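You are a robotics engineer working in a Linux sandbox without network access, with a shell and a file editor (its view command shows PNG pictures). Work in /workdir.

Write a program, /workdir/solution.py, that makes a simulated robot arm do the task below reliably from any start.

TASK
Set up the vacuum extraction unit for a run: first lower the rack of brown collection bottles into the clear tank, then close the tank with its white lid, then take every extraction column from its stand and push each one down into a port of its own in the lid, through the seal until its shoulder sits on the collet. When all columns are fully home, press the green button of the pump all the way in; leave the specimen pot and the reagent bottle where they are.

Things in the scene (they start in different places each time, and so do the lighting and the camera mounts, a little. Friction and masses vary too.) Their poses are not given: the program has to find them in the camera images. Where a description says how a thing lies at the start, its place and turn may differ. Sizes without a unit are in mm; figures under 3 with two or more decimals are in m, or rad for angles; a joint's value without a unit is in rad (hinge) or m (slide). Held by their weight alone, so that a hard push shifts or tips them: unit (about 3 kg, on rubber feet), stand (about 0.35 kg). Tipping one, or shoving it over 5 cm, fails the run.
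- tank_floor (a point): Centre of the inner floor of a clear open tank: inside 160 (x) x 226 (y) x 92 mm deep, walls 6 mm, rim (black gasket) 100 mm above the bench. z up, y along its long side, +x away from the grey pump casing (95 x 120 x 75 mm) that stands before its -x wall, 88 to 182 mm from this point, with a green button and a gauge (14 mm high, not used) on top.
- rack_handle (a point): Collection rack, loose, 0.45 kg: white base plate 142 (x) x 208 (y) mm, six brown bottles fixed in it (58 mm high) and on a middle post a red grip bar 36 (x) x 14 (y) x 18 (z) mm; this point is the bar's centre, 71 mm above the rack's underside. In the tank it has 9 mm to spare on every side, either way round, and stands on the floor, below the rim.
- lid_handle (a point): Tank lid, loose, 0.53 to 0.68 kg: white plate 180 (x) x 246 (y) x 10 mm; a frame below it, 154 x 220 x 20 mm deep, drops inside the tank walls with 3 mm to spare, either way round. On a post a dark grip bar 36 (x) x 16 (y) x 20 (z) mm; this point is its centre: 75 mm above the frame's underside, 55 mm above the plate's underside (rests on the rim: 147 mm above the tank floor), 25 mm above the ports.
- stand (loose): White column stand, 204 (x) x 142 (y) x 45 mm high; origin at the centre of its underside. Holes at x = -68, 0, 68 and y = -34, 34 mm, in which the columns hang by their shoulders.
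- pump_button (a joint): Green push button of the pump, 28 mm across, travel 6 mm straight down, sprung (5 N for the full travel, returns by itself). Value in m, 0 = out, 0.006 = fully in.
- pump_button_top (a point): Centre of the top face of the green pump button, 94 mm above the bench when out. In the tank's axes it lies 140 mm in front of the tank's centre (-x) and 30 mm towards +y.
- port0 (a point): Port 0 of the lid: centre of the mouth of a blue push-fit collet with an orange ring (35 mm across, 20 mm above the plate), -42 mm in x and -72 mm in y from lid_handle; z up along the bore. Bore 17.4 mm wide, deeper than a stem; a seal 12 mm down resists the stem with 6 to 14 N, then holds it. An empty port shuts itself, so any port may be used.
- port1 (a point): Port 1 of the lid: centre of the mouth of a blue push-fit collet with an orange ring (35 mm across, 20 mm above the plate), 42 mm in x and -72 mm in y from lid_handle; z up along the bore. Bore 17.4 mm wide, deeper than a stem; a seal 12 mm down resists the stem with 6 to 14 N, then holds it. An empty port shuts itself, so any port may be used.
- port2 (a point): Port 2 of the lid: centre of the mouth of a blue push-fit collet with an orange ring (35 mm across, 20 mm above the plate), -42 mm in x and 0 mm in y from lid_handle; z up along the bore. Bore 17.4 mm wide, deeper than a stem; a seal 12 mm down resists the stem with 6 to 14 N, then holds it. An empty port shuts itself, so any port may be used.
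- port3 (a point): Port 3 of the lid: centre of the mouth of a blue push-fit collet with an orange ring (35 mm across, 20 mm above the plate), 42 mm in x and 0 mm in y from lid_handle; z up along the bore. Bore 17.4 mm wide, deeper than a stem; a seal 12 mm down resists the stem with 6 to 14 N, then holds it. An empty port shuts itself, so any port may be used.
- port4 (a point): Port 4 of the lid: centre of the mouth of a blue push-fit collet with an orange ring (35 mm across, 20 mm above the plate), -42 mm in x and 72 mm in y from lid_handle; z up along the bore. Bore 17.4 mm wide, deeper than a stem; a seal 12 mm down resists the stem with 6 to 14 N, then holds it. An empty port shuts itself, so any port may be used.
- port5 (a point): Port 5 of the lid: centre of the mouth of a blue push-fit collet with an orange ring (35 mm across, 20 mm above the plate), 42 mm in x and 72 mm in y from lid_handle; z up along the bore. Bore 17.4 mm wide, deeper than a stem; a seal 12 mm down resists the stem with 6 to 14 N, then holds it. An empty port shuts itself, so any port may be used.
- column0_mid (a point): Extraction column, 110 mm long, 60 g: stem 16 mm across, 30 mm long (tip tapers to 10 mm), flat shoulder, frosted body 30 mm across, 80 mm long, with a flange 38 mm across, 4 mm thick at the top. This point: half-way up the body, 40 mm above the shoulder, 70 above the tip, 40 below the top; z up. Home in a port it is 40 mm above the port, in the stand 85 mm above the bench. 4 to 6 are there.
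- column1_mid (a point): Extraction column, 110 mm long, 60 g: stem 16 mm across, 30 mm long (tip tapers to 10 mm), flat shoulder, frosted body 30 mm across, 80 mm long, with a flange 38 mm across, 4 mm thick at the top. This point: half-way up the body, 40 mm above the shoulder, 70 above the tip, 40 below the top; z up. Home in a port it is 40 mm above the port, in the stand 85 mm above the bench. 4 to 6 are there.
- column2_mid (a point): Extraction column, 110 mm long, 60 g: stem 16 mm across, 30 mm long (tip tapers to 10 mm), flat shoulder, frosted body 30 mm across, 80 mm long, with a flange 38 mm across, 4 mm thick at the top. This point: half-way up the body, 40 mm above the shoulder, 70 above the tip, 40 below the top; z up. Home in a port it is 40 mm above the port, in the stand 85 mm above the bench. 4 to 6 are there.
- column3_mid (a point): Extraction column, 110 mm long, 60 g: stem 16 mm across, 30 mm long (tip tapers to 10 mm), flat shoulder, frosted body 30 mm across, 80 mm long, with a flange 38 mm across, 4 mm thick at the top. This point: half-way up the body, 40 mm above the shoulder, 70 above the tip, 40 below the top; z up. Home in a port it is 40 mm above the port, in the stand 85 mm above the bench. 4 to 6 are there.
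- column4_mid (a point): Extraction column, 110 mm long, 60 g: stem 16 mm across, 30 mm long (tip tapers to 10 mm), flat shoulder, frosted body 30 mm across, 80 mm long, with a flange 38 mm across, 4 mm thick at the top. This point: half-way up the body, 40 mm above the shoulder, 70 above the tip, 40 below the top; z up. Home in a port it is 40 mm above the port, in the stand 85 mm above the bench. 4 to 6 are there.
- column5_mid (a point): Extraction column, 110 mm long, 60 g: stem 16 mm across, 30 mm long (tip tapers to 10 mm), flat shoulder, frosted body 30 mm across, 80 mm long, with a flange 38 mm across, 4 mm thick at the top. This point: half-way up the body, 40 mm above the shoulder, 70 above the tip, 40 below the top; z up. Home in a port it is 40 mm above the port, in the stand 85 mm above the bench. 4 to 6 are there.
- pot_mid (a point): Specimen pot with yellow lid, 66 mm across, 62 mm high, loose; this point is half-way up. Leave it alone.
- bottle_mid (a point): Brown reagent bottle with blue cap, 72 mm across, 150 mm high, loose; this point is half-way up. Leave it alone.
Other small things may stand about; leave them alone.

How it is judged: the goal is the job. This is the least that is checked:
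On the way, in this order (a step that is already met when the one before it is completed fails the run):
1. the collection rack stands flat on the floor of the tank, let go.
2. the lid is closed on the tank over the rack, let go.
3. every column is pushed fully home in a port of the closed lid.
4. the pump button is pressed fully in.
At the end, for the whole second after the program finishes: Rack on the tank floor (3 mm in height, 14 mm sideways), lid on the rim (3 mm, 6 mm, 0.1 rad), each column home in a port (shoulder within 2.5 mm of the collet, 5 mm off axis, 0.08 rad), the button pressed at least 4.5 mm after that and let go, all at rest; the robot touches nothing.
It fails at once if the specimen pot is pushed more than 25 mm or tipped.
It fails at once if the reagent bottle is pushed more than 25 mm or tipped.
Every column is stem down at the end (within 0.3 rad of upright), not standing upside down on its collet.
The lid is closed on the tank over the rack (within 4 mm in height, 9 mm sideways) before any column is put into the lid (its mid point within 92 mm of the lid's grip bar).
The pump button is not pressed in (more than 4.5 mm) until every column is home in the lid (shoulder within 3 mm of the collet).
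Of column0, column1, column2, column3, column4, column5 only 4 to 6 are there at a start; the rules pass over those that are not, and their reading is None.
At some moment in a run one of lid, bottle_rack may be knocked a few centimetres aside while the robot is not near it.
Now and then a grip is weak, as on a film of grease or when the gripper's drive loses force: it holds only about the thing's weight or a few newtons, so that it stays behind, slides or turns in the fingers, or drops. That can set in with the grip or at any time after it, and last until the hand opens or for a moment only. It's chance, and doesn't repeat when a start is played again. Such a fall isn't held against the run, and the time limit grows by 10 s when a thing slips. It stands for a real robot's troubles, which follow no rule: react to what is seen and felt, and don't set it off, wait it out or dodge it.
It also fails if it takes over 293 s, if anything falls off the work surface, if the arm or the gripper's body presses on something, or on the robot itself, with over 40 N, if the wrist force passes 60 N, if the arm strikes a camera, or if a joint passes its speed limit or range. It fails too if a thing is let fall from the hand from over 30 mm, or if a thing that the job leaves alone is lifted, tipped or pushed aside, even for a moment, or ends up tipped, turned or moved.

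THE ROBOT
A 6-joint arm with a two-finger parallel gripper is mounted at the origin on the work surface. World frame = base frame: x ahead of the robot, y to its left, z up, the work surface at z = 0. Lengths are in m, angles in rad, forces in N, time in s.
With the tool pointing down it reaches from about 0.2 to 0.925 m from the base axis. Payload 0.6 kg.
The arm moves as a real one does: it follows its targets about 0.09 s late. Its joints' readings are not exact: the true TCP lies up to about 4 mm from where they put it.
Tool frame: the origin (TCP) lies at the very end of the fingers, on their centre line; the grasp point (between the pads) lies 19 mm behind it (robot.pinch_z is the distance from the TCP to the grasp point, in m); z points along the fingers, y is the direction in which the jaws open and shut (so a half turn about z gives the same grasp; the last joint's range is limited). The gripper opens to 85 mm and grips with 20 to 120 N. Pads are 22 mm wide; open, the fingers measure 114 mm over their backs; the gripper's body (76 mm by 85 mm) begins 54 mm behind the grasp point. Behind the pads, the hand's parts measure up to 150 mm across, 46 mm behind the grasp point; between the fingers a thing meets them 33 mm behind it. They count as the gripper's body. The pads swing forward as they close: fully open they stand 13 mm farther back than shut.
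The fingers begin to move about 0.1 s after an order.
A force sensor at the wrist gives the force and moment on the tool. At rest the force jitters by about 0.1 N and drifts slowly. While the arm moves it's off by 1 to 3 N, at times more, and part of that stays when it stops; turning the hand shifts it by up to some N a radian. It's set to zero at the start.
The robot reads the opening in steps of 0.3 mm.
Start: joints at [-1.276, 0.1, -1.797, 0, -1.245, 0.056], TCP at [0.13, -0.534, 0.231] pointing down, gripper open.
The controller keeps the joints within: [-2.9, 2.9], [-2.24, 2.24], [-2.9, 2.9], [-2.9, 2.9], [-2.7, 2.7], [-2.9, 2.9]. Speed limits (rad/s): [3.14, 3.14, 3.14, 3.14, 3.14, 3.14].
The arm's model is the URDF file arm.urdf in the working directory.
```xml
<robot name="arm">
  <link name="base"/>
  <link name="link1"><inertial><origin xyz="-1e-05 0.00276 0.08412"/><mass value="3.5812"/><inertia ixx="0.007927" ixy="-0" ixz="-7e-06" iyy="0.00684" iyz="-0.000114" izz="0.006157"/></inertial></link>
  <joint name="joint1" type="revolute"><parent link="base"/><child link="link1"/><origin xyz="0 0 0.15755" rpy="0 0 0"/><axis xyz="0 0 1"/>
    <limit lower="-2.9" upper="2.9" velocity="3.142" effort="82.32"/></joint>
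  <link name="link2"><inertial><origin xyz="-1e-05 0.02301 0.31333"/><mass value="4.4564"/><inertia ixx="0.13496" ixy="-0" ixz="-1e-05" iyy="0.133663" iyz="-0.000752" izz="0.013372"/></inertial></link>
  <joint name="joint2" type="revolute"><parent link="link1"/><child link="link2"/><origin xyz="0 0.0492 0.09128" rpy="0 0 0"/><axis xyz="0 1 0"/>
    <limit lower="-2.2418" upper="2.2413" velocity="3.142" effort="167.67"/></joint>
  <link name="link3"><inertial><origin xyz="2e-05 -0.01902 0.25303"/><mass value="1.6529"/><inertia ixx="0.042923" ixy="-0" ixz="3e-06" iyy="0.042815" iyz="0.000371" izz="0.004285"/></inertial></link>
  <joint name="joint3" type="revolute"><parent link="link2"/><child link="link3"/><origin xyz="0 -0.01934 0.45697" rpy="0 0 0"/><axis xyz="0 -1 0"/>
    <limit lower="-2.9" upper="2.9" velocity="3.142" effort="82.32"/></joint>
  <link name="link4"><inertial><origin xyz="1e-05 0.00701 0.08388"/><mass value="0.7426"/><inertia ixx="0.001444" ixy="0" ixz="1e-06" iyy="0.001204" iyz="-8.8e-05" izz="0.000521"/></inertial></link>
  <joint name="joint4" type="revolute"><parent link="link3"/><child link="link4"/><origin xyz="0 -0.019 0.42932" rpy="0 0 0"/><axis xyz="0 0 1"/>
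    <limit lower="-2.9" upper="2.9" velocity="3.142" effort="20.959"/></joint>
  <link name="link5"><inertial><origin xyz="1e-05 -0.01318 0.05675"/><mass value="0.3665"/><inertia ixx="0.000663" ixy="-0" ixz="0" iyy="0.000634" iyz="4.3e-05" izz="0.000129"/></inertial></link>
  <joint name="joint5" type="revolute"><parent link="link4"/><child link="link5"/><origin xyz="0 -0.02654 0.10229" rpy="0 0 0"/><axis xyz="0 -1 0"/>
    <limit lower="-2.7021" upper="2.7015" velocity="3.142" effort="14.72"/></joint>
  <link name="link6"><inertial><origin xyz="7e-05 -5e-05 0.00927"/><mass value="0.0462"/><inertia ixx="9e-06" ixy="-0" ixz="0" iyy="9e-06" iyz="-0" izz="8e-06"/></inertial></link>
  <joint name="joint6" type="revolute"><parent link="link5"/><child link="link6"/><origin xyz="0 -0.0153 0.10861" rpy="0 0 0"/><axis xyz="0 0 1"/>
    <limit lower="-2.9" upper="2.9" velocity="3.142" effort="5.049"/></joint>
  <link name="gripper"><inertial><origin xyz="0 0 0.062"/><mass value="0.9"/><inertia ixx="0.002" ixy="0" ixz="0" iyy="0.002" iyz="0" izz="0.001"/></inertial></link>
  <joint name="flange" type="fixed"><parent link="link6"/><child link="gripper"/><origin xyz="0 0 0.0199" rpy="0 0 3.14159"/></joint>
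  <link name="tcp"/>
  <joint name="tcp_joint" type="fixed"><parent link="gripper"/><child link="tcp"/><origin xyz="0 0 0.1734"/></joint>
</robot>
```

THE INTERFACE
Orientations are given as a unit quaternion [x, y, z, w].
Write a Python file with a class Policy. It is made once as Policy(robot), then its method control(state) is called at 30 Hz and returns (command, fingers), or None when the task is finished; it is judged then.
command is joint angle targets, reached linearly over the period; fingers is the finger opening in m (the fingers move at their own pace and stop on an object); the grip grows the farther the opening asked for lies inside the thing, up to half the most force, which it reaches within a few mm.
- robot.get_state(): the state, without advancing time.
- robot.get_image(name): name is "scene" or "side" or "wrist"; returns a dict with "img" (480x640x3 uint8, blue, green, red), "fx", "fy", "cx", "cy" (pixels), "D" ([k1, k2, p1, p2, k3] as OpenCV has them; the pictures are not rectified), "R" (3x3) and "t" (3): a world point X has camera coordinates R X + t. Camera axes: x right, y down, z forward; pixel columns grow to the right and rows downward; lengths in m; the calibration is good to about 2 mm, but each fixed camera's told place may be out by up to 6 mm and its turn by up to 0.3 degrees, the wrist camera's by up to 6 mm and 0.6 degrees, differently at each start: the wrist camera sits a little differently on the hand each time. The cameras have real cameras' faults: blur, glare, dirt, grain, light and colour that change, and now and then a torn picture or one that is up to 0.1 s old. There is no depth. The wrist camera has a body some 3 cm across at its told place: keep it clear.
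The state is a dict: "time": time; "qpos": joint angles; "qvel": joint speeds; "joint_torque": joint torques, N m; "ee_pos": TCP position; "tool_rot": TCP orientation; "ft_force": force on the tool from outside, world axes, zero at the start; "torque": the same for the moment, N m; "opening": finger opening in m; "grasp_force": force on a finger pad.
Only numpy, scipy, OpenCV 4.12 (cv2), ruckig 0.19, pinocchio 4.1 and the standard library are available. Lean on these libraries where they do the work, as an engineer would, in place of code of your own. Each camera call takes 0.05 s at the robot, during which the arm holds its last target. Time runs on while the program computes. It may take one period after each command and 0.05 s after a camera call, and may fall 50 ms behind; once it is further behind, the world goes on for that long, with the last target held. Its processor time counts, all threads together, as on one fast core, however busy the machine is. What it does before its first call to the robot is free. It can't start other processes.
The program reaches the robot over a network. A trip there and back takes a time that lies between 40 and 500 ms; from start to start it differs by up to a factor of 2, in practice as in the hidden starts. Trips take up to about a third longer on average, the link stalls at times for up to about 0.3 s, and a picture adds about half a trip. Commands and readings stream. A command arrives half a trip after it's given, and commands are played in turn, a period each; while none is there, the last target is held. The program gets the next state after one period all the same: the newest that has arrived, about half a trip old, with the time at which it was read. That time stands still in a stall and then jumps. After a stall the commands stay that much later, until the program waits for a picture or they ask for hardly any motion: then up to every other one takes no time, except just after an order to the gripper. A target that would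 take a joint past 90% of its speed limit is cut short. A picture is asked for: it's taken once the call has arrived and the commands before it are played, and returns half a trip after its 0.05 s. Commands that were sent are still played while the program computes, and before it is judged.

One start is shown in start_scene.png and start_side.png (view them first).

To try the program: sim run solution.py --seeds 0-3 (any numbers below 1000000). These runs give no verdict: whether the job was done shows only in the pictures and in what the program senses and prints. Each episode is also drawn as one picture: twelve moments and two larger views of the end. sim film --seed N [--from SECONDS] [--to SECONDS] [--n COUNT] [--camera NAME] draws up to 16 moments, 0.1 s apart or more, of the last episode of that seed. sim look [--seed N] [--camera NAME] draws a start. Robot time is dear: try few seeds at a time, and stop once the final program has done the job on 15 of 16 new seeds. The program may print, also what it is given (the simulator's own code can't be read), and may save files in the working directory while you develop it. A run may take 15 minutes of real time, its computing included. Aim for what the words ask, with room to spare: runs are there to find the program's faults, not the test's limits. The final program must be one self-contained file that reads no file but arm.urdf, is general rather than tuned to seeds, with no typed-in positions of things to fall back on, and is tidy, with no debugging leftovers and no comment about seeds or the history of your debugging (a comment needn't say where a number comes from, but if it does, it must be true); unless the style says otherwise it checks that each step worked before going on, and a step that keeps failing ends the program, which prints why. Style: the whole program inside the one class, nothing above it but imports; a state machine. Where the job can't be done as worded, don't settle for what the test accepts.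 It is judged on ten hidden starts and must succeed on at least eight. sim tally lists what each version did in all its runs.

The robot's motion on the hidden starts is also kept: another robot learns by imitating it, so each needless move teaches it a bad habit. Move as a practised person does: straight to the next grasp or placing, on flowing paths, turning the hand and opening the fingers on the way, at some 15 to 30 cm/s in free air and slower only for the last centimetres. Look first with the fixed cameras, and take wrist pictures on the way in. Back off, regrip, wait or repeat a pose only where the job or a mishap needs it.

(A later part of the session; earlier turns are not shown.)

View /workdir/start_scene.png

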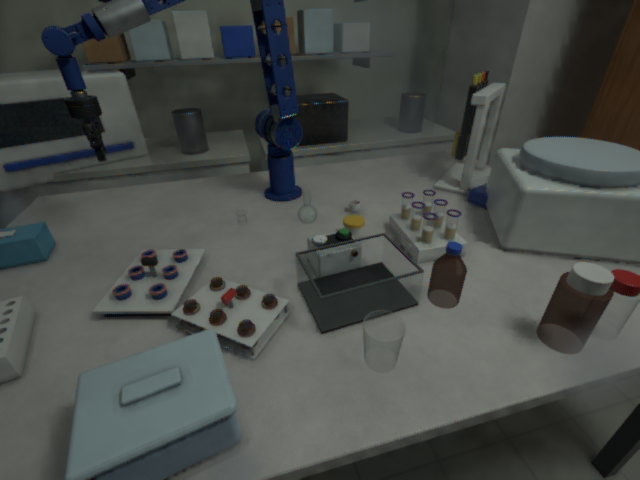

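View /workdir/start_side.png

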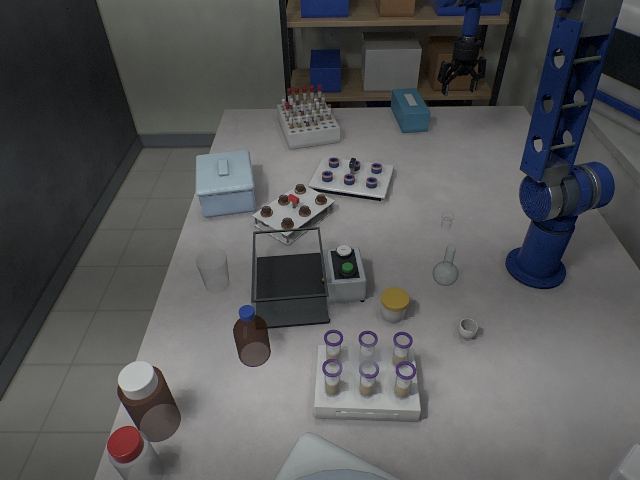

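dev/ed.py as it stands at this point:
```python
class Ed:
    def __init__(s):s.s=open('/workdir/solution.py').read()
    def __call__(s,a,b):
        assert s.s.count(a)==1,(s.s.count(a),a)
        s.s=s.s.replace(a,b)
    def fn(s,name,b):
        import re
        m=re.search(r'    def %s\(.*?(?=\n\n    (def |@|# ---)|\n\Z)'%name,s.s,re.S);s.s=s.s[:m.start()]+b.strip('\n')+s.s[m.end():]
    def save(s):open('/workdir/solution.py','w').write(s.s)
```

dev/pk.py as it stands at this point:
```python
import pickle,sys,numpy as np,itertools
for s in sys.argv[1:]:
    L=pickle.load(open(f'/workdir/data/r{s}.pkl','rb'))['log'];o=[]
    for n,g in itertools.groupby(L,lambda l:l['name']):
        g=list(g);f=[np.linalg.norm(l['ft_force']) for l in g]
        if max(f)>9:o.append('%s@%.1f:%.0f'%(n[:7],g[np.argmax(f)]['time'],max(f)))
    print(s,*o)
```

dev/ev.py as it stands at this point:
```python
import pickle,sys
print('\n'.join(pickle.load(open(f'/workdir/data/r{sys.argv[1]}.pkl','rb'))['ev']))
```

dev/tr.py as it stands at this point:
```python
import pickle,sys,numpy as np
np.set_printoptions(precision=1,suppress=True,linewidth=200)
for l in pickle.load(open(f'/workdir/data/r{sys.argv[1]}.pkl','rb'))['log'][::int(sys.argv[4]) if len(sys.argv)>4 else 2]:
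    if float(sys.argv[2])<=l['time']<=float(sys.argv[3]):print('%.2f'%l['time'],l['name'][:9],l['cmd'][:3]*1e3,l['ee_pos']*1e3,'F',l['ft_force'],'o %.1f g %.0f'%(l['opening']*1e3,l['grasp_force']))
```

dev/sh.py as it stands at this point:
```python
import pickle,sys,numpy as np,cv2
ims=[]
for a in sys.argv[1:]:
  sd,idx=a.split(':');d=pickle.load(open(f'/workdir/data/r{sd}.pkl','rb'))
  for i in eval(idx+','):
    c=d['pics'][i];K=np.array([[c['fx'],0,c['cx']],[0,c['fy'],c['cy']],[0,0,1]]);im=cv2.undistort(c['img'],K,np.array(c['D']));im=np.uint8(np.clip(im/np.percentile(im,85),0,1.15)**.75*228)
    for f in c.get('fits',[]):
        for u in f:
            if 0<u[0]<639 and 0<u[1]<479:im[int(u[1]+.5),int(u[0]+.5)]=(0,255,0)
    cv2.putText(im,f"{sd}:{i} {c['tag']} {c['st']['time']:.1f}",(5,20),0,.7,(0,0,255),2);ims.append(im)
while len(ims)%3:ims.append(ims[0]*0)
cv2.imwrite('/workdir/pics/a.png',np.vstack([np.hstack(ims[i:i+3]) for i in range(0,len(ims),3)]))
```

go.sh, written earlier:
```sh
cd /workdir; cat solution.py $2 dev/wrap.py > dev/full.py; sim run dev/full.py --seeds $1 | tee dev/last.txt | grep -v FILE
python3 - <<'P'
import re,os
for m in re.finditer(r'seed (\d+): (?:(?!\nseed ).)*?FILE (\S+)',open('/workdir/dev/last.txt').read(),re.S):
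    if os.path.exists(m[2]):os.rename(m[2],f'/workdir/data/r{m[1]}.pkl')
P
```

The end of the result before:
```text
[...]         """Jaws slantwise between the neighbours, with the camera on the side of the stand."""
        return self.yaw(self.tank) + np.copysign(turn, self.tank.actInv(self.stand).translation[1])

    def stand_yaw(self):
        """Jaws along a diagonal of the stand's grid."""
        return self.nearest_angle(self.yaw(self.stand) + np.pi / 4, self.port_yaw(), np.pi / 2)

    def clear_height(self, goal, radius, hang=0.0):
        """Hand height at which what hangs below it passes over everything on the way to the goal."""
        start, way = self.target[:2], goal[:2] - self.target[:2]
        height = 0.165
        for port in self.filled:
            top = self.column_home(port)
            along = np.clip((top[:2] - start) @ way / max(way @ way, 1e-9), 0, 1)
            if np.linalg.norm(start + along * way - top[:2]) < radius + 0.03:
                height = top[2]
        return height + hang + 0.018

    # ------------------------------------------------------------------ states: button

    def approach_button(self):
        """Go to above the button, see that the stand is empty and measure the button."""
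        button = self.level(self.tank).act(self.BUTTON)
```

```bash
cd /workdir; cat > dev/e9.py <<'E'
from ed import Ed
r=Ed()
r('''        stayed = np.linalg.norm(self.last_held[:2] - load.pose.translation[:2]) < 0.01 and load.pose.translation[2] < 0.1
''','''        place = load.pose.translation
        stayed = np.linalg.norm(self.last_held[:2] - place[:2]) < 0.01 and place[2] < self.RIM_HEIGHT
''')
r('''        fit = self.best_fit(view, self.button_outline, [self.flat_pose(button, 0)], [0.005, 0.005, 0.0002] + [0.005] * 3)
''','''        fit = self.best_fit(view, self.button_outline, self.around(self.flat_pose(button, 0), 0.008),
                            [0.005, 0.005, 0.0002, 0.005, 0.005, 0.005], enough=0.7)
''')
r('''        fit = self.best_fit(view, self.lid.outline, self.around(self.lid.pose, 0.004),
                            [0.003, 0.003, 0.0005, 0.004, 0.004, 0.01], reaches=(6, 4, 3, 2))
''','''        starts = self.around(self.lid.pose, 0.004) + self.around(self.lid.pose, 0.010)[1:]
        fit = self.best_fit(view, self.lid.outline, starts, [0.003, 0.003, 0.0005, 0.004, 0.004, 0.01], (6, 4, 3, 2))
''')
r('best.quality > enough and best.agreeing > 0.25 * len(outline)','best.quality > enough and best.agreeing > 0.12 * len(outline)')
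r('''            sides += [self.segment((side * x, -span * y, z), (side * x, span * y, z), (normal, 0, 0), colour, count, wall),
                      self.segment((-span * x, side * y, z), (span * x, side * y, z), (0, normal, 0), colour, count, wall)]
''','''            style = colour, count, wall
            sides += [self.segment((side * x, -span * y, z), (side * x, span * y, z), (normal, 0, 0), *style),
                      self.segment((-span * x, side * y, z), (span * x, side * y, z), (0, normal, 0), *style)]
''')
r('''        maps = [np.pad(self.plan_feature(views, feature, [*corner, height + points[0, 2]], (width, length), cell), margin)
                * (weight / len(points)) for feature, points, weight in parts]
''','''        maps = [self.plan_feature(views, feature, [*corner, height + points[0, 2]], (width, length), cell)
                * (weight / len(points)) for feature, points, weight in parts]
        maps = [np.pad(grid, margin) for grid in maps]
''')
r('''    def grip_load(self):
''','''    def grip_load(self):
        """Close the fingers on the bar and feel that the grip is firm."""
''')
r('best.agreeing > 0.12 * len(outline)','best.agreeing > 0.25 * len(outline)')
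r.save()
E
python3 dev/e9.py; awk 'length>120{print FILENAME": "FNR": "length}' solution.py; bash dev/go.sh 100-107; python3 dev/pk.py 10{0..7}
```

```text
seed 100: ran (66.96 s, 0.68 s of it while the program computed)
  peaks (forces smoothed over 0.04 s; joint_speed as a share of its limit): {'wrist_N': 29.36, 'joint_speed': 0.56}
  printed:
    17.8 Trying placing the lid again: it caught on the rim.
    58.1 Trying emptying the stand again: a column is still in it.
    Done: rack in, lid closed, 4 columns home, button pressed.
seed 101: ran (67.86 s, 0.41 s of it while the program computed)
  peaks (forces smoothed over 0.04 s; joint_speed as a share of its limit): {'wrist_N': 28.99, 'joint_speed': 0.55}
  printed:
    59.0 Trying column 4 again: it stood proud of its collet.
    Done: rack in, lid closed, 4 columns home, button pressed.
seed 102: ran (72.65 s, 0.28 s of it while the program computed)
  peaks (forces smoothed over 0.04 s; joint_speed as a share of its limit): {'wrist_N': 24.98, 'joint_speed': 0.55}
  printed:
    64.2 Trying emptying the stand again: a column is still in it.
    Done: rack in, lid closed, 5 columns home, button pressed.
seed 103: ran (68.15 s, 0.38 s of it while the program computed)
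  peaks (forces smoothed over 0.04 s; joint_speed as a share of its limit): {'wrist_N': 29.01, 'joint_speed': 0.56}
  printed:
    16.0 Trying carrying the lid again: it slipped out of the fingers.
    Done: rack in, lid closed, 4 columns home, button pressed.
seed 104: ran (80.06 s, 0.62 s of it while the program computed)
  peaks (forces smoothed over 0.04 s; joint_speed as a share of its limit): {'wrist_N': 21.73, 'joint_speed': 0.55}
  printed:
    5.7 Trying carrying the rack again: it slipped out of the fingers.
    19.1 Trying carrying the lid again: it slipped out of the fingers.
    Done: rack in, lid closed, 5 columns home, button pressed.
seed 105: ran (79.8 s, 0.33 s of it while the program computed)
  peaks (forces smoothed over 0.04 s; joint_speed as a share of its limit): {'wrist_N': 22.55, 'joint_speed': 0.55}
  printed:
    70.3 Trying emptying the stand again: a column is still in it.
    Done: rack in, lid closed, 5 columns home, button pressed.
seed 106: ran (25.57 s, 0.16 s of it while the program computed)
  peaks (forces smoothed over 0.04 s; joint_speed as a share of its limit): {'wrist_N': 14.9, 'joint_speed': 0.34}
  printed:
    22.6 Trying counting the columns again: 3 were accounted for.
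    23.0 Trying counting the columns again: 3 were accounted for.
    23.4 Trying counting the columns again: 3 were accounted for.
    23.7 Trying counting the columns again: 3 were accounted for.
    24.0 Stopped: counting the columns failed 5 times, last because 3 were accounted for.
seed 107: ran (74.48 s, 0.36 s of it while the program computed)
  peaks (forces smoothed over 0.04 s; joint_speed as a share of its limit): {'wrist_N': 21.39, 'joint_speed': 0.56}
  printed:
    19.0 Trying placing the lid again: it caught on the rim.
    64.9 Trying emptying the stand again: a column is still in it.
    Done: rack in, lid closed, 4 columns home, button pressed.
seed 100 drawn, picture: /workdir/pics/film_58_100.png
seed 101 drawn, picture: /workdir/pics/film_58_101.png
seed 102 drawn, picture: /workdir/pics/film_58_102.png
seed 103 drawn, picture: /workdir/pics/film_58_103.png
seed 104 drawn, picture: /workdir/pics/film_58_104.png
seed 105 drawn, picture: /workdir/pics/film_58_105.png
seed 106 drawn, picture: /workdir/pics/film_58_106.png
seed 107 drawn, picture: /workdir/pics/film_58_107.png
8 run
100 lower_l@9.1:10 lower_l@17.5:10 push_co@29.8:21 push_co@38.6:30 push_co@47.0:21 push_co@55.4:25 press_b@65.0:21
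101 lower_l@9.5:10 lower_l@18.9:11 push_co@29.7:24 push_co@39.6:22 push_co@48.9:24 push_co@60.2:27 press_b@65.9:30
102 push_co@28.5:26 push_co@36.7:21 push_co@45.0:22 push_co@53.4:21 push_co@61.5:23 press_b@70.7:18
103 carry_l@15.8:19 align_l@21.9:9 lower_l@24.0:10 push_co@33.9:21 push_co@42.8:25 push_co@52.0:20 push_co@60.9:24 press_b@66.2:29
104 lower_l@12.8:10 lower_l@25.6:11 push_co@35.8:22 push_co@44.9:22 push_co@54.4:22 push_co@63.7:20 push_co@73.0:22 press_b@78.1:19
105 carry_l@14.9:17 lower_l@19.3:9 push_co@29.9:23 push_co@39.3:20 push_co@48.8:21 push_co@58.1:19 push_co@67.5:21 press_b@77.8:18
106 lower_l@19.6:15
107 lower_l@9.6:10 lower_l@18.7:12 lower_l@22.3:9 push_co@32.8:21 push_co@42.6:21 push_co@52.2:22 push_co@62.1:21 press_b@72.5:21
```

```bash
cd /workdir; for s in 100 107; do python3 dev/ev.py $s | sed -n '16,42p' | cut -c1-140; done; python3 dev/tr.py 107 17.2 19.2 2; python3 dev/ev.py 106 | tail -8; python3 dev/sh.py 106:9 102:9 105:9 100:7,8 107:8
```

View /workdir/pics/a.png

```text
10.6    pic 5 rim_outline q 0.73 128 [598.7  31.   99.7] yaw 7.0 tilt [ 0. -0.]
10.6    pic 5 rim_outline q 0.73 128 [598.7  31.   99.7] yaw 7.0 tilt [ 0.  -0.1]
10.6    pic 5 rim_outline q 0.73 127 [598.7  30.8  99.4] yaw 7.0 tilt [ 0.3 -2.8]
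10.6    pic 5 rack q 0.89 235 [606.1  32.   78.1] yaw 7.0 tilt [-2.5 -2.5]
10.6 > approach_load tcp [604.8  31.6 170.4] F [0.4 0.9 0.4] open 52.0 g 0
12.6    pic 6 lid q 0.98 249 [ 576.2 -260.    74.6] yaw 16.8 tilt [ 3.2 -5.5]
12.6 > reach_load tcp [ 572.5 -264.1  159.7] F [ 0.3  0.6 -0. ] open 52.0 g 0
13.8 > grip_load tcp [ 576.  -259.8   61.8] F [ 0.5  0.4 -0.5] open 52.0 g 0
14.2 > carry_load tcp [ 576.1 -260.    55.6] F [-1.2  0.9 -0.8] open 14.8 g 59
16.3 > align_load tcp [596.7  20.1 185.3] F [ 0.5  2.3 -4.7] open 14.8 g 59
16.5    pic 7 lid q 0.99 142 [598.6  31.8 205.7] yaw 7.1 tilt [-4.7 31.4] hand [  0.5  -0.1 -20.4]
16.5 > lower_load tcp [597.7  30.8 185.3] F [ 0.6  1.4 -5.2] open 14.8 g 59
17.8    pic 8 lid q 0.99 142 [598.4  30.6 177. ] yaw 7.0 tilt [-1.  25.7]
17.8 RETRY placing the lid it caught on the rim carry_load
17.8 > carry_load tcp [598.8  30.6 156.7] F [ 0.5  0.8 -3.8] open 14.8 g 59
18.7 > align_load tcp [573.4  27.8 185.8] F [-0.1  0.4 -5.1] open 14.8 g 59
18.8    pic 9 lid q 0.99 142 [566.5  26.9 204.6] yaw 7.0 tilt [ 0.5 -0.3] hand [  0.5  -0.1 -20.4]
18.8    pic 9 rim_outline q 0.97 91 [605.6  31.2  99.4] yaw 6.9 tilt [-0. -0.] hand [33.9  0.4 86.8]
18.8    pic 9 rim_outline q 0.97 91 [605.6  31.2  99.4] yaw 6.9 tilt [-0.  -0.1] hand [33.9  0.4 86.8]
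18.8    pic 9 rim_outline q 0.97 91 [605.6  31.2  99.4] yaw 6.9 tilt [-0.  -0.1] hand [33.9  0.4 86.8]
18.8    pic 9 rim_outline q 0.97 91 [605.4  31.5 100.1] yaw 6.9 tilt [-0.  -0.1] hand [33.8  0.1 86.1]
18.8 > lower_load tcp [566.7  27.  184.1] F [-0.5  0.3 -5.2] open 14.8 g 59
21.2 > check_load tcp [606.3  31.4 137.3] F [0.3 0.3 0.2] open 44.4 g 0 dz 2.7
21.2    pic 10 lid q 0.97 139 [607.2  31.5 156.6] yaw 6.9 tilt [-0.4 31. ]
21.2 > survey_stand tcp [606.3  31.4 137.3] F [0.3 0.3 0.2] open 44.4 g 0
23.2    pic 11 flange_outline q 0.36 9 [499.7 234.3 125.9] yaw -0.0 tilt [ 0.1 -0.1]
23.2    pic 11 flange_outline q 1.00 80 [567.2 234.3 124.4] yaw 0.0 tilt [ 1.3 -0.9]
11.1    pic 5 rim_outline q 0.89 155 [666.1 -70.9  99.8] yaw -1.3 tilt [ 0.1 -0. ]
11.1    pic 5 rim_outline q 0.89 155 [666.1 -70.9  99.4] yaw -1.3 tilt [ 0.  -3.6]
11.1    pic 5 rack q 0.89 230 [673.5 -70.6  77.7] yaw -1.3 tilt [ 5.1 -8.5]
11.1 > approach_load tcp [672.8 -71.2 170.1] F [0.4 0.7 0.3] open 52.0 g 0
13.2    pic 6 lid q 0.98 238 [ 390.8 -322.4   74.9] yaw -14.0 tilt [ 3.6 -6.1]
13.2 > reach_load tcp [ 386.8 -329.9  160. ] F [0.1 0.5 0. ] open 52.0 g 0
14.5 > grip_load tcp [ 390.7 -322.3   64.9] F [ 1.2  0.5 -0.7] open 52.0 g 0
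15.0 > carry_load tcp [ 390.7 -322.4   56.1] F [-2.   1.   0.9] open 14.8 g 59
17.4 > align_load tcp [659.8 -75.  184.4] F [ 1.9  2.3 -6. ] open 14.8 g 59
17.5    pic 7 lid q 1.00 144 [664.9 -70.2 204. ] yaw -1.3 tilt [1.8 5.8] hand [ -0.6  -0.1 -19.1]
17.5 > lower_load tcp [665.3 -70.2 184.6] F [ 1.   0.9 -5.9] open 14.8 g 59
19.0    pic 8 lid q 0.99 143 [664.9 -71.1 171.9] yaw -1.4 tilt [ 2.6 60. ]
19.0 RETRY placing the lid it caught on the rim carry_load
19.0 > carry_load tcp [665.7 -71.3 152.5] F [-0.   0.6 -5.8] open 14.8 g 59
20.1 > align_load tcp [660.2 -70.7 187.7] F [ 0.9  0.6 -5.5] open 14.8 g 59
20.2    pic 9 lid q 0.97 140 [633.8 -69.4 205.1] yaw -1.2 tilt [-0.   0.4] hand [ -0.8  -0.1 -19.2]
20.2    pic 9 rim_outline q 1.00 94 [672.9 -71.6  99.4] yaw -1.3 tilt [-0. -0.] hand [31.8  1.1 88.7]
20.2    pic 9 rim_outline q 1.00 94 [672.9 -71.6  99.4] yaw -1.3 tilt [-0.  -0.1] hand [31.8  1.1 88.7]
20.2    pic 9 rim_outline q 1.00 94 [672.9 -71.6  99.4] yaw -1.3 tilt [-0.  -0.1] hand [31.8  1.1 88.7]
20.2    pic 9 rim_outline q 1.00 94 [672.8 -71.5 100.2] yaw -1.3 tilt [-0.  -0.3] hand [31.7  0.9 88. ]
20.2 > lower_load tcp [648.5 -70.  189.3] F [ 0.4  0.3 -4.9] open 14.8 g 59
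22.8 > check_load tcp [675.6 -71.7 136.1] F [ 0.4  0.5 -0.2] open 46.7 g 0 dz 0.1
22.8    pic 10 lid q 0.99 143 [672.9 -71.5 155.3] yaw -1.3 tilt [5.7 4.4]
22.8 > survey_stand tcp [675.6 -71.7 136.1] F [ 0.4  0.5 -0.2] open 46.7 g 0
25.4    pic 11 flange_outline q 1.00 80 [472.1 216.9 126. ] yaw -0.0 tilt [-0.2  0.6]
25.4    pic 11 flange_outline q 1.00 80 [407.8 238.9 124.7] yaw 0.0 tilt [ 1.3 -0.1]
25.4    pic 11 flange_outline q 0.00 0 [345. 261. 125.] yaw 0.0 tilt [0. 0.]
17.26 carry_loa [666.  -71.  185.6] [646.8 -87.2 184.7] F [ 1.7  1.6 -5.7] o 14.8 g 59
17.33 carry_loa [666.1 -70.9 185.6] [656.7 -78.  184.4] F [ 2.   1.8 -5.4] o 14.8 g 59
17.39 align_loa [666.1 -70.9 185.6] [661.6 -73.3 184.4] F [ 1.7  1.5 -5. ] o 14.8 g 59
17.45 align_loa [666.1 -70.9 185.6] [664.4 -70.9 184.5] F [ 1.5  1.1 -5.6] o 14.8 g 59
17.76 lower_loa [666.3 -70.9 185.3] [665.5 -70.7 184.9] F [ 0.5  0.6 -6. ] o 14.8 g 59
17.82 lower_loa [666.8 -71.  183.3] [665.6 -70.8 185.1] F [ 0.4  0.4 -6.1] o 14.8 g 59
17.89 lower_loa [666.8 -71.  178.2] [665.7 -70.9 185.2] F [ 0.4  0.5 -5.9] o 14.8 g 59
17.94 lower_loa [666.8 -71.  171.4] [665.9 -71.  185.2] F [ 0.1  0.7 -6.4] o 14.8 g 59
18.02 lower_loa [666.8 -71.  164.6] [667.2 -71.3 184.7] F [ 0.4  0.6 -5.2] o 14.8 g 59
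18.09 lower_loa [666.8 -71.  159.6] [667.8 -71.5 182.1] F [ 0.8  1.2 -5. ] o 14.8 g 59
18.16 lower_loa [666.8 -71.  157.1] [667.8 -71.5 176.2] F [ 1.1  0.8 -5.2] o 14.8 g 59
18.20 lower_loa [666.8 -71.  154.6] [667.4 -71.4 171.4] F [ 0.5  0.8 -6.6] o 14.8 g 59
18.29 lower_loa [666.8 -71.  151.6] [666.4 -71.4 161.4] F [ 0.5  1.5 -7.2] o 14.8 g 59
18.35 lower_loa [666.8 -71.  148.3] [665.9 -71.3 157.4] F [ 0.1  1.2 -6.6] o 14.8 g 59
18.43 lower_loa [666.8 -71.  144.9] [666.6 -71.5 155.5] F [ 0.3  0.6 -1. ] o 14.8 g 59
18.49 lower_loa [666.8 -71.  145.2] [667.2 -71.5 154.9] F [0.3 1.6 2.9] o 14.8 g 60
18.56 lower_loa [666.8 -71.  147.2] [668.5 -71.5 153.7] F [3.4 1.3 5. ] o 14.8 g 60
18.61 lower_loa [666.8 -71.  150.5] [669.9 -71.6 152.1] F [6.2 1.3 5.9] o 14.8 g 60
18.69 lower_loa [666.8 -71.  153.5] [671.3 -71.6 150.7] F [6.4 1.4 8.8] o 14.8 g 61
18.76 lower_loa [666.8 -71.  154.7] [671.2 -71.6 150.7] F [5.8 0.8 7.8] o 14.8 g 61
18.82 lower_loa [666.8 -71.  154.8] [670.5 -71.5 151.6] F [5.4 0.3 2. ] o 14.8 g 60
18.89 lower_loa [666.8 -71.  154.8] [668.6 -71.4 152.4] F [ 1.5  1.1 -5.5] o 14.8 g 59
18.96 lower_loa [666.8 -71.  154.8] [666.  -71.3 152.5] F [-0.5  0.7 -5.7] o 14.8 g 59
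23.7 RETRY counting the columns 3 were accounted for survey_stand
23.7 > survey_stand tcp [363.2 371.8 210. ] F [-0.5 -0.7  0.2] open 52.0 g 0
24.0    pic 13 flange_outline q 0.24 6 [300.5 330.3 125. ] yaw 0.0 tilt [-0. -0.]
24.0    pic 13 flange_outline q 1.00 80 [368.4 337.1 125.1] yaw -0.0 tilt [1.  0.7]
24.0    pic 13 flange_outline q 1.00 80 [435.9 344.2 125.5] yaw 0.0 tilt [1.2 0.2]
24.0    pic 13 flange_outline q 1.00 80 [429.2 411.5 124.7] yaw -0.0 tilt [0.4 0.6]
24.0 RETRY counting the columns 3 were accounted for survey_stand
24.0 > stopped tcp [363.2 371.8 210. ] F [-0.4 -0.7  0.3] open 52.0 g 0
```

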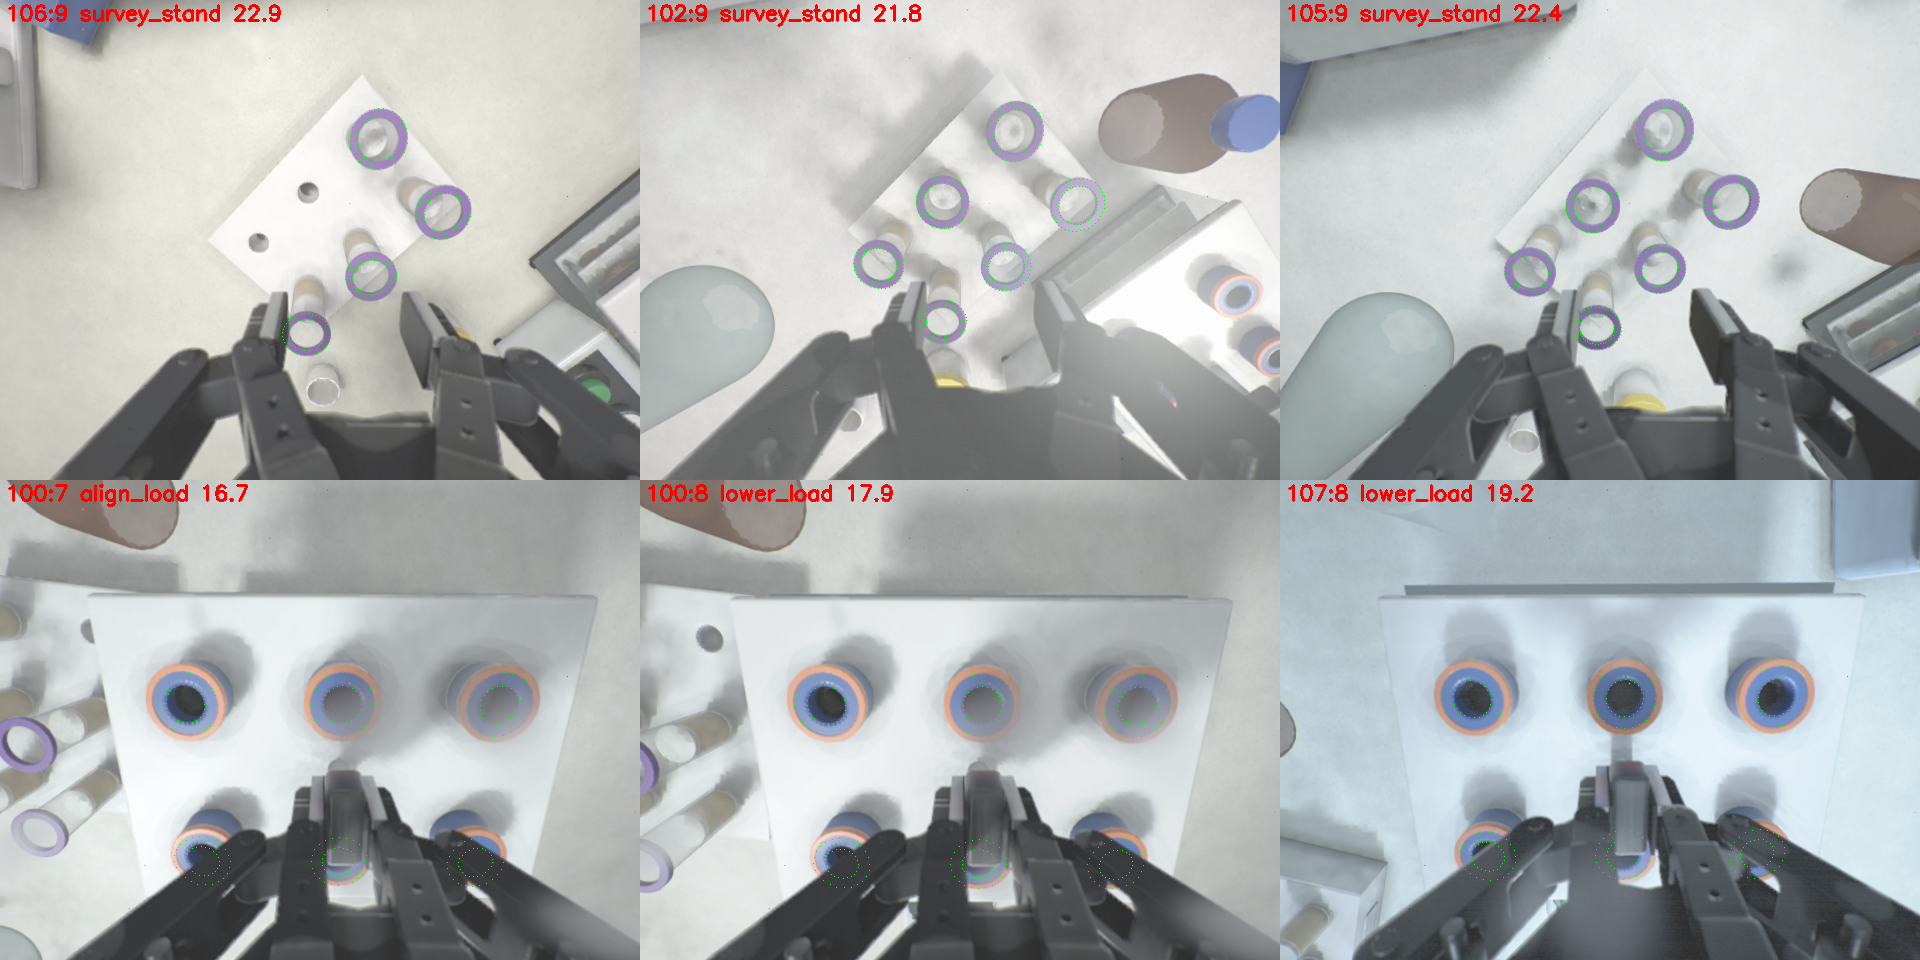

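```bash
cd /workdir && wc -l solution.py && cat solution.py | sed -n 1,480p
```

```bash
cd /workdir && sed -n '481,$p' solution.py
```

```bash
cd /workdir && for f in off.py t3.py t4.py t5.py sh.py wrap.py ed.py ev.py go.sh; do echo "## $f"; cat dev/$f; done; sim tally
```

```text
1039 solution.py
import itertools
from collections import Counter
from types import SimpleNamespace

import cv2
import numpy as np
import pinocchio as pin
from ruckig import InputParameter, Ruckig, Trajectory
from scipy.ndimage import gaussian_filter1d, maximum_filter


class Policy:
    """Sets up the vacuum extraction unit: rack, lid, columns, pump button.

    A state machine. Each state is a generator method that yields once per control period and
    returns the name of the next state. The fixed cameras give rough places; the wrist camera,
    calibrated on the finger pads, gives exact poses by fitting outlines to edges.

    Things have pin.SE3 poses with the origin at the grip bar (rack, lid), the centre of the rim
    (tank) or the top of the flange (column). The hand is steered in the coordinates
    [x, y, z, yaw, tilt about x, tilt about y]; without tilt it points straight down.
    """

    PERIOD = 1 / 30
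    TRIES = 5
    FAST, NEAR, SLOW, PUSH, CREEP = 0.30, 0.14, 0.05, 0.025, 0.01     # m/s
    ACCELERATION, JERK = 0.9, 6.0
    TURN_RADIUS = 0.17            # path length that one radian of turn counts as
    MAX_LEAD = 0.016              # how far the target may run ahead of the hand in slow moves
    UP = np.array([0, 0, 1.0, 0, 0, 0])
    POINT_DOWN = np.diag([1.0, -1.0, -1.0])

    SIX = np.array([(x, y, 0) for y in (-0.072, 0, 0.072) for x in (-0.042, 0.042)])
    HOLES = np.array([(x, y, 0) for y in (-0.034, 0.034) for x in (-0.068, 0, 0.068)])
    BUTTON = np.array([-0.140, 0.030, -0.006])
    RIM_HEIGHT, STAND_FLANGE_HEIGHT = 0.100, 0.125
    CARRY_HEIGHT = 0.130          # of the underside of a carried rack or lid
    SEEK_HEIGHT = 0.280           # of the hand when it looks for a thing that has gone astray
    COLUMN_LENGTH, STEM_LENGTH = 0.110, 0.030
    COLUMN_DEPTH = 0.025          # top above the grasp point: the flange is just behind the pads
    COLUMN_GRIP = 0.032           # about 25 N; in a harder grip a sliding flange jams in the finger links
    SEAL_HEIGHT = 0.015           # how far above home a column first meets the seal
    TIP_REACH = 0.004             # shut fingers touch a surface this much before the TCP reaches it
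    OPEN = 0.052

    # Weights on blue, green, red that rise across an edge, going out of the named colour.
    DARK, BLUE, BLACK = (0.33, 0.34, 0.33), (-1, 0, 1), (1, 0, 0)
    PURPLE, RED, GREEN, GREY = (-0.8, 1.3, -0.5), (0.5, 0.5, -1), (0.5, -1, 0.5), (-2, 0, 2)
    SHADED, WHITE, TAN = (-0.1, 1.0, 0.1), (0, -0.5, -0.5), (3, 0, -3)

    def __init__(self, robot):
        cv2.setNumThreads(1)
        self.robot = robot
        self.arm = pin.buildModelFromUrdf("arm.urdf")
        self.arm_data = self.arm.createData()
        self.tcp = self.arm.getFrameId("tcp")
        self.make_models()
        self.lenses = {}
        self.failures = Counter()
        self.state = self.joints = self.target = None
        self.fingers = 0.085
        self.told_mount = self.mount_error = self.mount_info = None
        self.tank = self.stand = None
        self.tank_measured = self.stand_empty = False
        self.load = self.rack
        self.in_hand = self.last_held = self.free_force = self.goal = None
        self.columns, self.ports, self.filled = [], [], []
        self.enter("survey")

    # ------------------------------------------------------------------ state machine

    def control(self, state):
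        self.state = state
        if self.joints is None:
            self.joints = np.array(state["qpos"], float)
            self.target = self.coordinates(self.hand_pose(), 0.0)
        while self.running is not None:
            try:
                next(self.running)
                return self.joints.copy(), self.fingers
            except StopIteration as finished:
                self.enter(finished.value)
        return None

    def enter(self, name):
        self.running = None if name in ("done", "stopped") else getattr(self, name)()

    def retry(self, step, reason, next_state):
        """Count a failure of a step; name the state to go on with, or stop if it keeps failing."""
        self.failures[step] += 1
        if self.failures[step] >= self.TRIES:
            print(f"Stopped: {step} failed {self.TRIES} times, last because {reason}.")
            return "stopped"
        print(f"Trying {step} again: {reason}.")
        return next_state

    # ------------------------------------------------------------------ states: survey

    def survey(self):
        """Find everything roughly with the fixed cameras and calibrate the wrist camera."""
        views = [self.photo("scene"), self.photo("side")]
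        self.calibrate_wrist(self.photo("wrist"))
        self.stand = self.search(views, "stand")
        self.tank, self.rack.pose, self.lid.pose = (self.search(views, name) for name in ("tank", "rack", "lid"))
        yield
        if any(pose is None for pose in (self.stand, self.tank, self.rack.pose, self.lid.pose)):
            return self.retry("the survey", "not everything was seen", "survey")
        return "approach_load"

    # ------------------------------------------------------------------ states: rack and lid

    def approach_load(self):
        """Go to above the rack or lid and measure it; it may have been knocked aside."""
        load = self.load
        yaw = self.grip_yaw(load.pose)
        hover = self.hand_at(self.nearest_half_turn(self.trued(load.pose), yaw), 0.085, yaw)
        self.fingers = self.OPEN
        yield from self.travel(hover, max(hover[2], 0.16))
        view = yield from self.look()
        self.calibrate_wrist(view)
        pose = self.measure_load(view, load, load.pose)
        if pose is None:
            return self.retry(f"finding the {load.name}", "it was not under the hand", "seek_load")
        return self.load_found(pose)

    def seek_load(self):
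        """Look for the rack or lid from high up, where it may lie tilted or on top of something."""
        load = self.load
        self.fingers = self.OPEN
        yield from self.travel(self.coordinates_at([*load.pose.translation[:2], self.SEEK_HEIGHT], self.target[3]),
                               self.SEEK_HEIGHT)
        view = yield from self.look()
        pose = self.measure_load(view, load, load.pose)
        if pose is not None:
            return self.load_found(pose)
        guess = self.place_of_spots(view, load)
        if guess is None or np.linalg.norm(guess.translation[:2] - self.target[:2]) < 0.02:
            guess = self.search([self.photo("scene"), self.photo("side")], load.name)
        load.pose = load.pose if guess is None else guess
        return self.retry(f"finding the {load.name}", "its pose could not be made out", "seek_load")

    def load_found(self, pose):
        load = self.load
        load.pose = pose
        if self.is_seated(load):
            return self.next_job()
        offset = self.target[:3] - pose.translation
        if np.linalg.norm(offset[:2]) > 0.8 * offset[2]:
            return self.retry(f"finding the {load.name}", "it lay too far aside", "approach_load")
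        return "reach_load"

    def reach_load(self):
        """Come down along the post until the grip bar is between the pads."""
        load = self.load
        yaw = self.nearest_angle(self.yaw(load.pose), self.target[3], np.pi)
        load.pose = self.nearest_half_turn(self.trued(load.pose), yaw)
        legs = [(self.hand_at(load.pose, 0.025, yaw), self.FAST, 0),
                (self.hand_at(load.pose, -self.robot.pinch_z, yaw), self.NEAR, 0.02)]
        if (yield from self.move(legs, self.force_guard(12))):
            yield from self.back_off(0.05)
            return self.retry(f"gripping the {load.name}", "the fingers met something", "approach_load")
        self.free_force = self.force()
        return "grip_load"

    def grip_load(self):
        """Close the fingers on the bar and feel that the grip is firm."""
        load = self.load
        firm = yield from self.close_to(load.bar - 0.012, 30)
        on_bar = abs(self.state["opening"] - load.bar) < 0.006
        if firm and on_bar:
            self.in_hand, self.last_held = self.hand_pose().actInv(load.pose), load.pose.translation.copy()
            return "carry_load"
        yield from self.release()
        if on_bar:
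            return self.retry(f"gripping the {load.name}", "the grip was weak", "grip_load")
        return self.retry(f"gripping the {load.name}", "the fingers missed the bar", "approach_load")

    def carry_load(self):
        """Lift the load over the rim and bring it above the tank."""
        load = self.load
        lowest = self.apply(self.hand_pose() * self.in_hand, load.corners)[:, 2].min()
        lift = max(self.CARRY_HEIGHT - lowest, 0.02)
        # While the tank is not measured, stop a little short so that its far rim stays in view.
        short = 0.0 if self.tank_measured else load.corners[:, 0].max() - 0.058
        above = self.shifted(self.level(self.tank), [-short, 0, self.CARRY_HEIGHT - self.RIM_HEIGHT + load.height])
        hover = self.coordinates(above * self.in_hand.inverse(), self.yaw(self.tank))
        legs = [(self.target + lift * self.UP, self.FAST, 0), (hover, self.FAST, 0.025)]
        if (yield from self.move(legs, lambda: not self.holds(load))):
            return "recover_load"
        return "align_load"

    def align_load(self):
        """Measure the load in the hand, and the tank if need be, and work out where to set it."""
        load = self.load
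        view = yield from self.look()
        pose = self.measure_load(view, load, view.hand * self.in_hand)
        if not self.holds(load):
            return "recover_load"
        if pose is None:
            return self.retry(f"aligning the {load.name}", "it was not seen in the hand", "align_load")
        pose = self.nearest_half_turn(pose, self.target[3])
        self.in_hand = view.hand.actInv(pose)
        if not self.tank_measured:
            self.hide(view, self.apply(pose, load.corners))
            if not self.measure_tank(view):
                return self.retry(f"aligning the {load.name}", "the tank's rim was not seen", "align_load")
        seat = self.shifted(self.level(self.tank), [0, 0, load.seat])
        self.goal = self.coordinates(seat * self.in_hand.inverse(), self.target[3])
        return "lower_load"

    def lower_load(self):
        """Lower the load until the tank bears it, let go and check how it sits."""
        load = self.load
        slow_from = 0.010 if load is self.rack else 0.022
        legs = [(self.over(self.goal), self.NEAR, 0), (self.goal + slow_from * self.UP, self.NEAR, 0.006),
                (self.goal - 0.001 * self.UP, self.SLOW, 0.003), (self.goal - 0.012 * self.UP, self.CREEP, 0.0005)]
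        yield from self.move(legs, lambda: not self.holds(load) or self.force()[2] > self.free_force[2] + 0.5)
        if not self.holds(load):
            return "recover_load"
        yield from self.ease_off()
        load.pose = self.hand_pose() * self.in_hand
        if self.state["ee_pos"][2] > self.goal[2] + 0.010:
            # Borne too early: either it has slid down in the fingers or it stands on the rim.
            view = yield from self.look()
            pose = self.measure_load(view, load, load.pose)
            load.pose = load.pose if pose is None else self.nearest_half_turn(pose, self.target[3])
            if not self.is_seated(load):
                self.in_hand, self.tank_measured = view.hand.actInv(load.pose), False
                return self.retry(f"placing the {load.name}", "it caught on the rim", "carry_load")
        yield from self.release()
        return "check_load"

    def check_load(self):
        """See that the load sits as it should. With the rack in, measure the tank for the lid."""
        load = self.load
        if load is self.rack:
            yield from self.move([(self.raised(self.RIM_HEIGHT + 0.07), self.FAST, 0)])
            view = yield from self.look()
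            self.tank_measured = self.measure_tank(view)
        else:
            view = self.photo("wrist")
        pose = self.measure_load(view, load, load.pose)
        if pose is not None:
            load.pose = pose
            if self.is_seated(load):
                return self.next_job()
        self.tank_measured = False
        return self.retry(f"placing the {load.name}", "it was not seen seated", "approach_load")

    def recover_load(self):
        """The load has left the fingers: look for it below where it was last felt."""
        load = self.load
        self.fingers = self.OPEN
        yield
        place = load.pose.translation
        stayed = np.linalg.norm(self.last_held[:2] - place[:2]) < 0.01 and place[2] < self.RIM_HEIGHT
        if not stayed:
            load.pose = self.flat_pose([*self.last_held[:2], load.height], self.target[3])
            self.tank_measured = False
        return self.retry(f"carrying the {load.name}", "it slipped out of the fingers",
                          "approach_load" if stayed else "seek_load")

    def is_seated(self, load):
        offset = self.level(self.tank).actInv(load.pose)
        return (np.abs(offset.translation[:2]).max() < load.play + 0.003
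                and abs(offset.translation[2] - load.seat) < 0.005 and self.tilt(load.pose) < 0.04)

    def next_job(self):
        if self.load is self.rack:
            self.load = self.lid
            return "approach_load"
        self.lid.pose = self.nearest_half_turn(self.level(self.lid.pose), self.yaw(self.tank))
        return "survey_stand"

    # ------------------------------------------------------------------ states: columns

    def survey_stand(self):
        """Measure the columns in the stand and give each a port, the farthest ports first."""
        hover = self.coordinates_at(self.stand.translation + [0, 0, 0.085], self.stand_yaw())
        self.fingers = self.OPEN
        yield from self.travel(hover, self.clear_height(hover, 0.075))
        view = yield from self.look()
        self.calibrate_wrist(view)
        columns = self.measure_columns(view)
        count = len(columns) + len(self.filled)
        if not max(4, len(self.filled) + len(self.ports)) <= count <= 6:
            return self.retry("counting the columns", f"{count} were accounted for", "survey_stand")
        if not columns:
            self.stand_empty = True
            return "approach_button"
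        self.columns = sorted(columns, key=lambda top: np.linalg.norm(top - self.lid.pose.translation))
        free = [port for port in range(6) if port not in self.filled]
        free.sort(key=lambda port: np.linalg.norm(self.column_home(port) - self.stand.translation))
        self.ports = free[:len(columns)][::-1]
        return "grip_column"

    def grip_column(self):
        """Take the next column from above, with the pads just under its flange."""
        top = self.columns[0]
        grip = self.column_grip(top, self.stand_yaw())
        above = self.coordinates_at(top + [0, 0, 0.02], grip[3])
        legs = self.route(above, self.clear_height(above, 0.035)) + [(grip, self.NEAR, 0.01)]
        if (yield from self.move(legs, self.force_guard(10))):
            yield from self.back_off(0.05)
            return self.retry(self.column_step(), "the fingers met something", "survey_stand")
        yield from self.close_to(self.COLUMN_GRIP, 15)
        if self.state["grasp_force"] < 1:
            yield from self.release()
            return self.retry(self.column_step(), "the fingers missed it", "survey_stand")
        self.in_hand = self.hand_pose().actInv(self.flat_pose(top, grip[3]))
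        return "carry_column"

    def carry_column(self):
        """Draw the column out of the stand and bring its tip above the port."""
        top = self.column_home(self.ports[0]) + [0, 0, self.STEM_LENGTH + 0.016]
        hover = self.coordinates(self.flat_pose(top, self.port_yaw()) * self.in_hand.inverse(), self.port_yaw())
        hang = self.COLUMN_LENGTH + self.in_hand.translation[2]
        yield from self.travel(hover, self.clear_height(hover, 0.02, hang))
        return "align_column"

    def align_column(self):
        """Measure the port and the column in the hand, and line them up."""
        view = yield from self.look()
        column = self.measure_held_column(view)
        if column is None and self.state["grasp_force"] < 1:
            return self.retry(self.column_step(), "it slipped out of the fingers", "survey_stand")
        if column is None:
            return self.retry(self.column_step(), "it was not seen in the hand", "align_column")
        # If a second picture does not show the port either, its last known place will do: the push is guarded.
        if not self.measure_ports(view, column) and not self.failures[self.column_step()]:
            return self.retry(self.column_step(), "its port was not seen", "align_column")
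        self.in_hand = view.hand.actInv(column)
        home = self.flat_pose(self.column_home(self.ports[0]), self.port_yaw())
        self.goal = self.coordinates(home * self.in_hand.inverse(), self.target[3])
        return "push_column"

    def push_column(self):
        """Push the stem through the seal until the shoulder stops it, or the column slides in the hand."""
        rest, grip = self.force(), self.state["grasp_force"]

        def height():
            return self.state["ee_pos"][2] - self.goal[2]

        def sliding():
            # The pads lose their load as the flange moves up past them.
            return height() < -0.006 or height() < self.SEAL_HEIGHT and self.state["grasp_force"] < 0.6 * max(grip, 15)

        def stopped():
            return sliding() or self.force()[2] - rest[2] > (8 if height() > 0.021 else 17)

        seal = min(self.SEAL_HEIGHT, self.target[2] - self.goal[2])
        legs = [(self.over(self.goal), self.SLOW, 0), (self.goal + seal * self.UP, self.SLOW, 0.004),
                (self.goal - 0.007 * self.UP, self.PUSH, 0.001), (self.goal - 0.016 * self.UP, self.CREEP, 0.0005)]
        at_stop = yield from self.move(legs, stopped)
        if sliding():
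            self.fingers = self.OPEN
            yield from self.wait(4)
            yield from self.move([(self.goal + self.SEAL_HEIGHT * self.UP, self.NEAR, 0)])
        elif height() > 0.019:
            yield from self.move([(self.goal + (self.STEM_LENGTH + 0.016) * self.UP, self.NEAR, 0)])
            return self.retry(self.column_step(), "its tip missed the bore", "align_column")
        else:
            felt_home = at_stop and height() < -0.0007
            yield from self.ease_off()
            yield from self.release()
            if felt_home:
                return self.next_column()
        return "check_column"

    def check_column(self):
        """The push ended in doubt: see how high the column stands, and take it again if it is not home."""
        home = self.column_home(self.ports[0])
        column = self.measure_released_column((yield from self.look()), home)
        if column is None:
            return self.retry(self.column_step(), "it was not seen in its port", "check_column")
        if column[2] - home[2] > 0.0012:
            self.goal = self.column_grip(home, self.target[3])
            yield from self.move([(self.column_grip(column, self.target[3]), self.NEAR, 0)])
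            yield from self.close_to(self.COLUMN_GRIP, 15)
            yield from self.wait(2)
            return self.retry(self.column_step(), "it stood proud of its collet", "push_column")
        return self.next_column()

    def next_column(self):
        self.filled.append(self.ports.pop(0))
        self.columns.pop(0)
        return "grip_column" if self.columns else "approach_button"

    def column_step(self):
        return f"column {len(self.filled) + 1}"

    def column_grip(self, top, yaw):
        return self.coordinates_at(top - [0, 0, self.COLUMN_DEPTH + self.robot.pinch_z], yaw)

    def column_home(self, port):
        """Where the top of a column is when it is home in this port."""
        return self.lid.pose.act(self.SIX[port] + [0, 0, self.COLUMN_LENGTH - self.STEM_LENGTH - 0.025])

    def port_yaw(self, turn=np.radians(40)):
        """Jaws slantwise between the neighbours, with the camera on the side of the stand."""
        return self.yaw(self.tank) + np.copysign(turn, self.tank.actInv(self.stand).translation[1])

    def stand_yaw(self):
        """Jaws along a diagonal of the stand's grid."""
        return self.nearest_angle(self.yaw(self.stand) + np.pi / 4, self.port_yaw(), np.pi / 2)

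    def clear_height(self, goal, radius, hang=0.0):
        """Hand height at which what hangs below it passes over everything on the way to the goal."""
        start, way = self.target[:2], goal[:2] - self.target[:2]
        height = 0.165
        for port in self.filled:
            top = self.column_home(port)
            along = np.clip((top[:2] - start) @ way / max(way @ way, 1e-9), 0, 1)
            if np.linalg.norm(start + along * way - top[:2]) < radius + 0.03:
                height = top[2]
        return height + hang + 0.018

    # ------------------------------------------------------------------ states: button

    def approach_button(self):
        """Go to above the button, see that the stand is empty and measure the button."""
        button = self.level(self.tank).act(self.BUTTON)
        hover = self.coordinates_at(button + [0, 0, 0.07], self.port_yaw(np.radians(105)))
        top = self.column_home(0)[2]

        def shut_when_clear():
            if self.state["ee_pos"][2] > top + 0.005:
                self.fingers = 0.0

        yield from self.move(self.route(hover, top + 0.025, blend=0.008), shut_when_clear)
        self.fingers = 0.0
        view = yield from self.look()
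        if not self.stand_empty and self.find_flanges([self.photo("side")]):
            return self.retry("emptying the stand", "a column is still in it", "survey_stand")
        fit = self.best_fit(view, self.button_outline, self.around(self.flat_pose(button, 0), 0.008),
                            [0.005, 0.005, 0.0002, 0.005, 0.005, 0.005], enough=0.7)
        if fit.quality < 0.5:
            return self.retry("the button", "it was not seen", "approach_button")
        self.goal = self.coordinates_at(fit.pose.translation + [0, 0, self.TIP_REACH], hover[3])
        return "press_button"

    def press_button(self):
        """Press with the closed fingertips until the button meets its stop, then withdraw."""
        rest = self.force()
        legs = [(self.goal + 0.010 * self.UP, self.NEAR, 0), (self.goal - 0.003 * self.UP, self.SLOW, 0.003),
                (self.goal - 0.014 * self.UP, self.CREEP, 0.0005)]
        at_stop = yield from self.move(legs, lambda: self.force()[2] - rest[2] > 8.5)
        depth = self.goal[2] - self.state["ee_pos"][2]
        yield from self.move([(self.goal + 0.05 * self.UP, self.NEAR, 0)])
        if not at_stop or depth < 0.0035:
            return self.retry("the button", "it did not go in to its stop", "press_button")
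        print(f"Done: rack in, lid closed, {len(self.filled)} columns home, button pressed.")
        return "done"

    # ------------------------------------------------------------------ motion

    def move(self, legs, interrupt=None):
        """Follow legs of (end, speed, blend); each starts when the one before has blend m left.

        Brakes and returns True as soon as interrupt() is true.
        """
        origin = previous = self.target
        plan, start, end_time = [], 0.0, 0.0
        for end, speed, blend in legs:
            step = end - previous
            length = max(np.linalg.norm(step[:3]), self.TURN_RADIUS * np.linalg.norm(step[3:]))
            if length < 1e-4:
                continue
            if plan:
                _, before, _, before_length, _ = plan[-1]
                start += next(t for t in np.linspace(0, before.duration, 120)
                              if before_length - before.at_time(t)[0][0] <= blend + 1e-9)
            plan.append((start, self.profile(length, speed), step / length, length, speed))
            end_time = max(end_time, start + plan[-1][1].duration)
            previous = end
        clock, velocity = 0.0, np.zeros(6)
        while clock < end_time:
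            if interrupt and interrupt():
                yield from self.brake(velocity)
                return True
```

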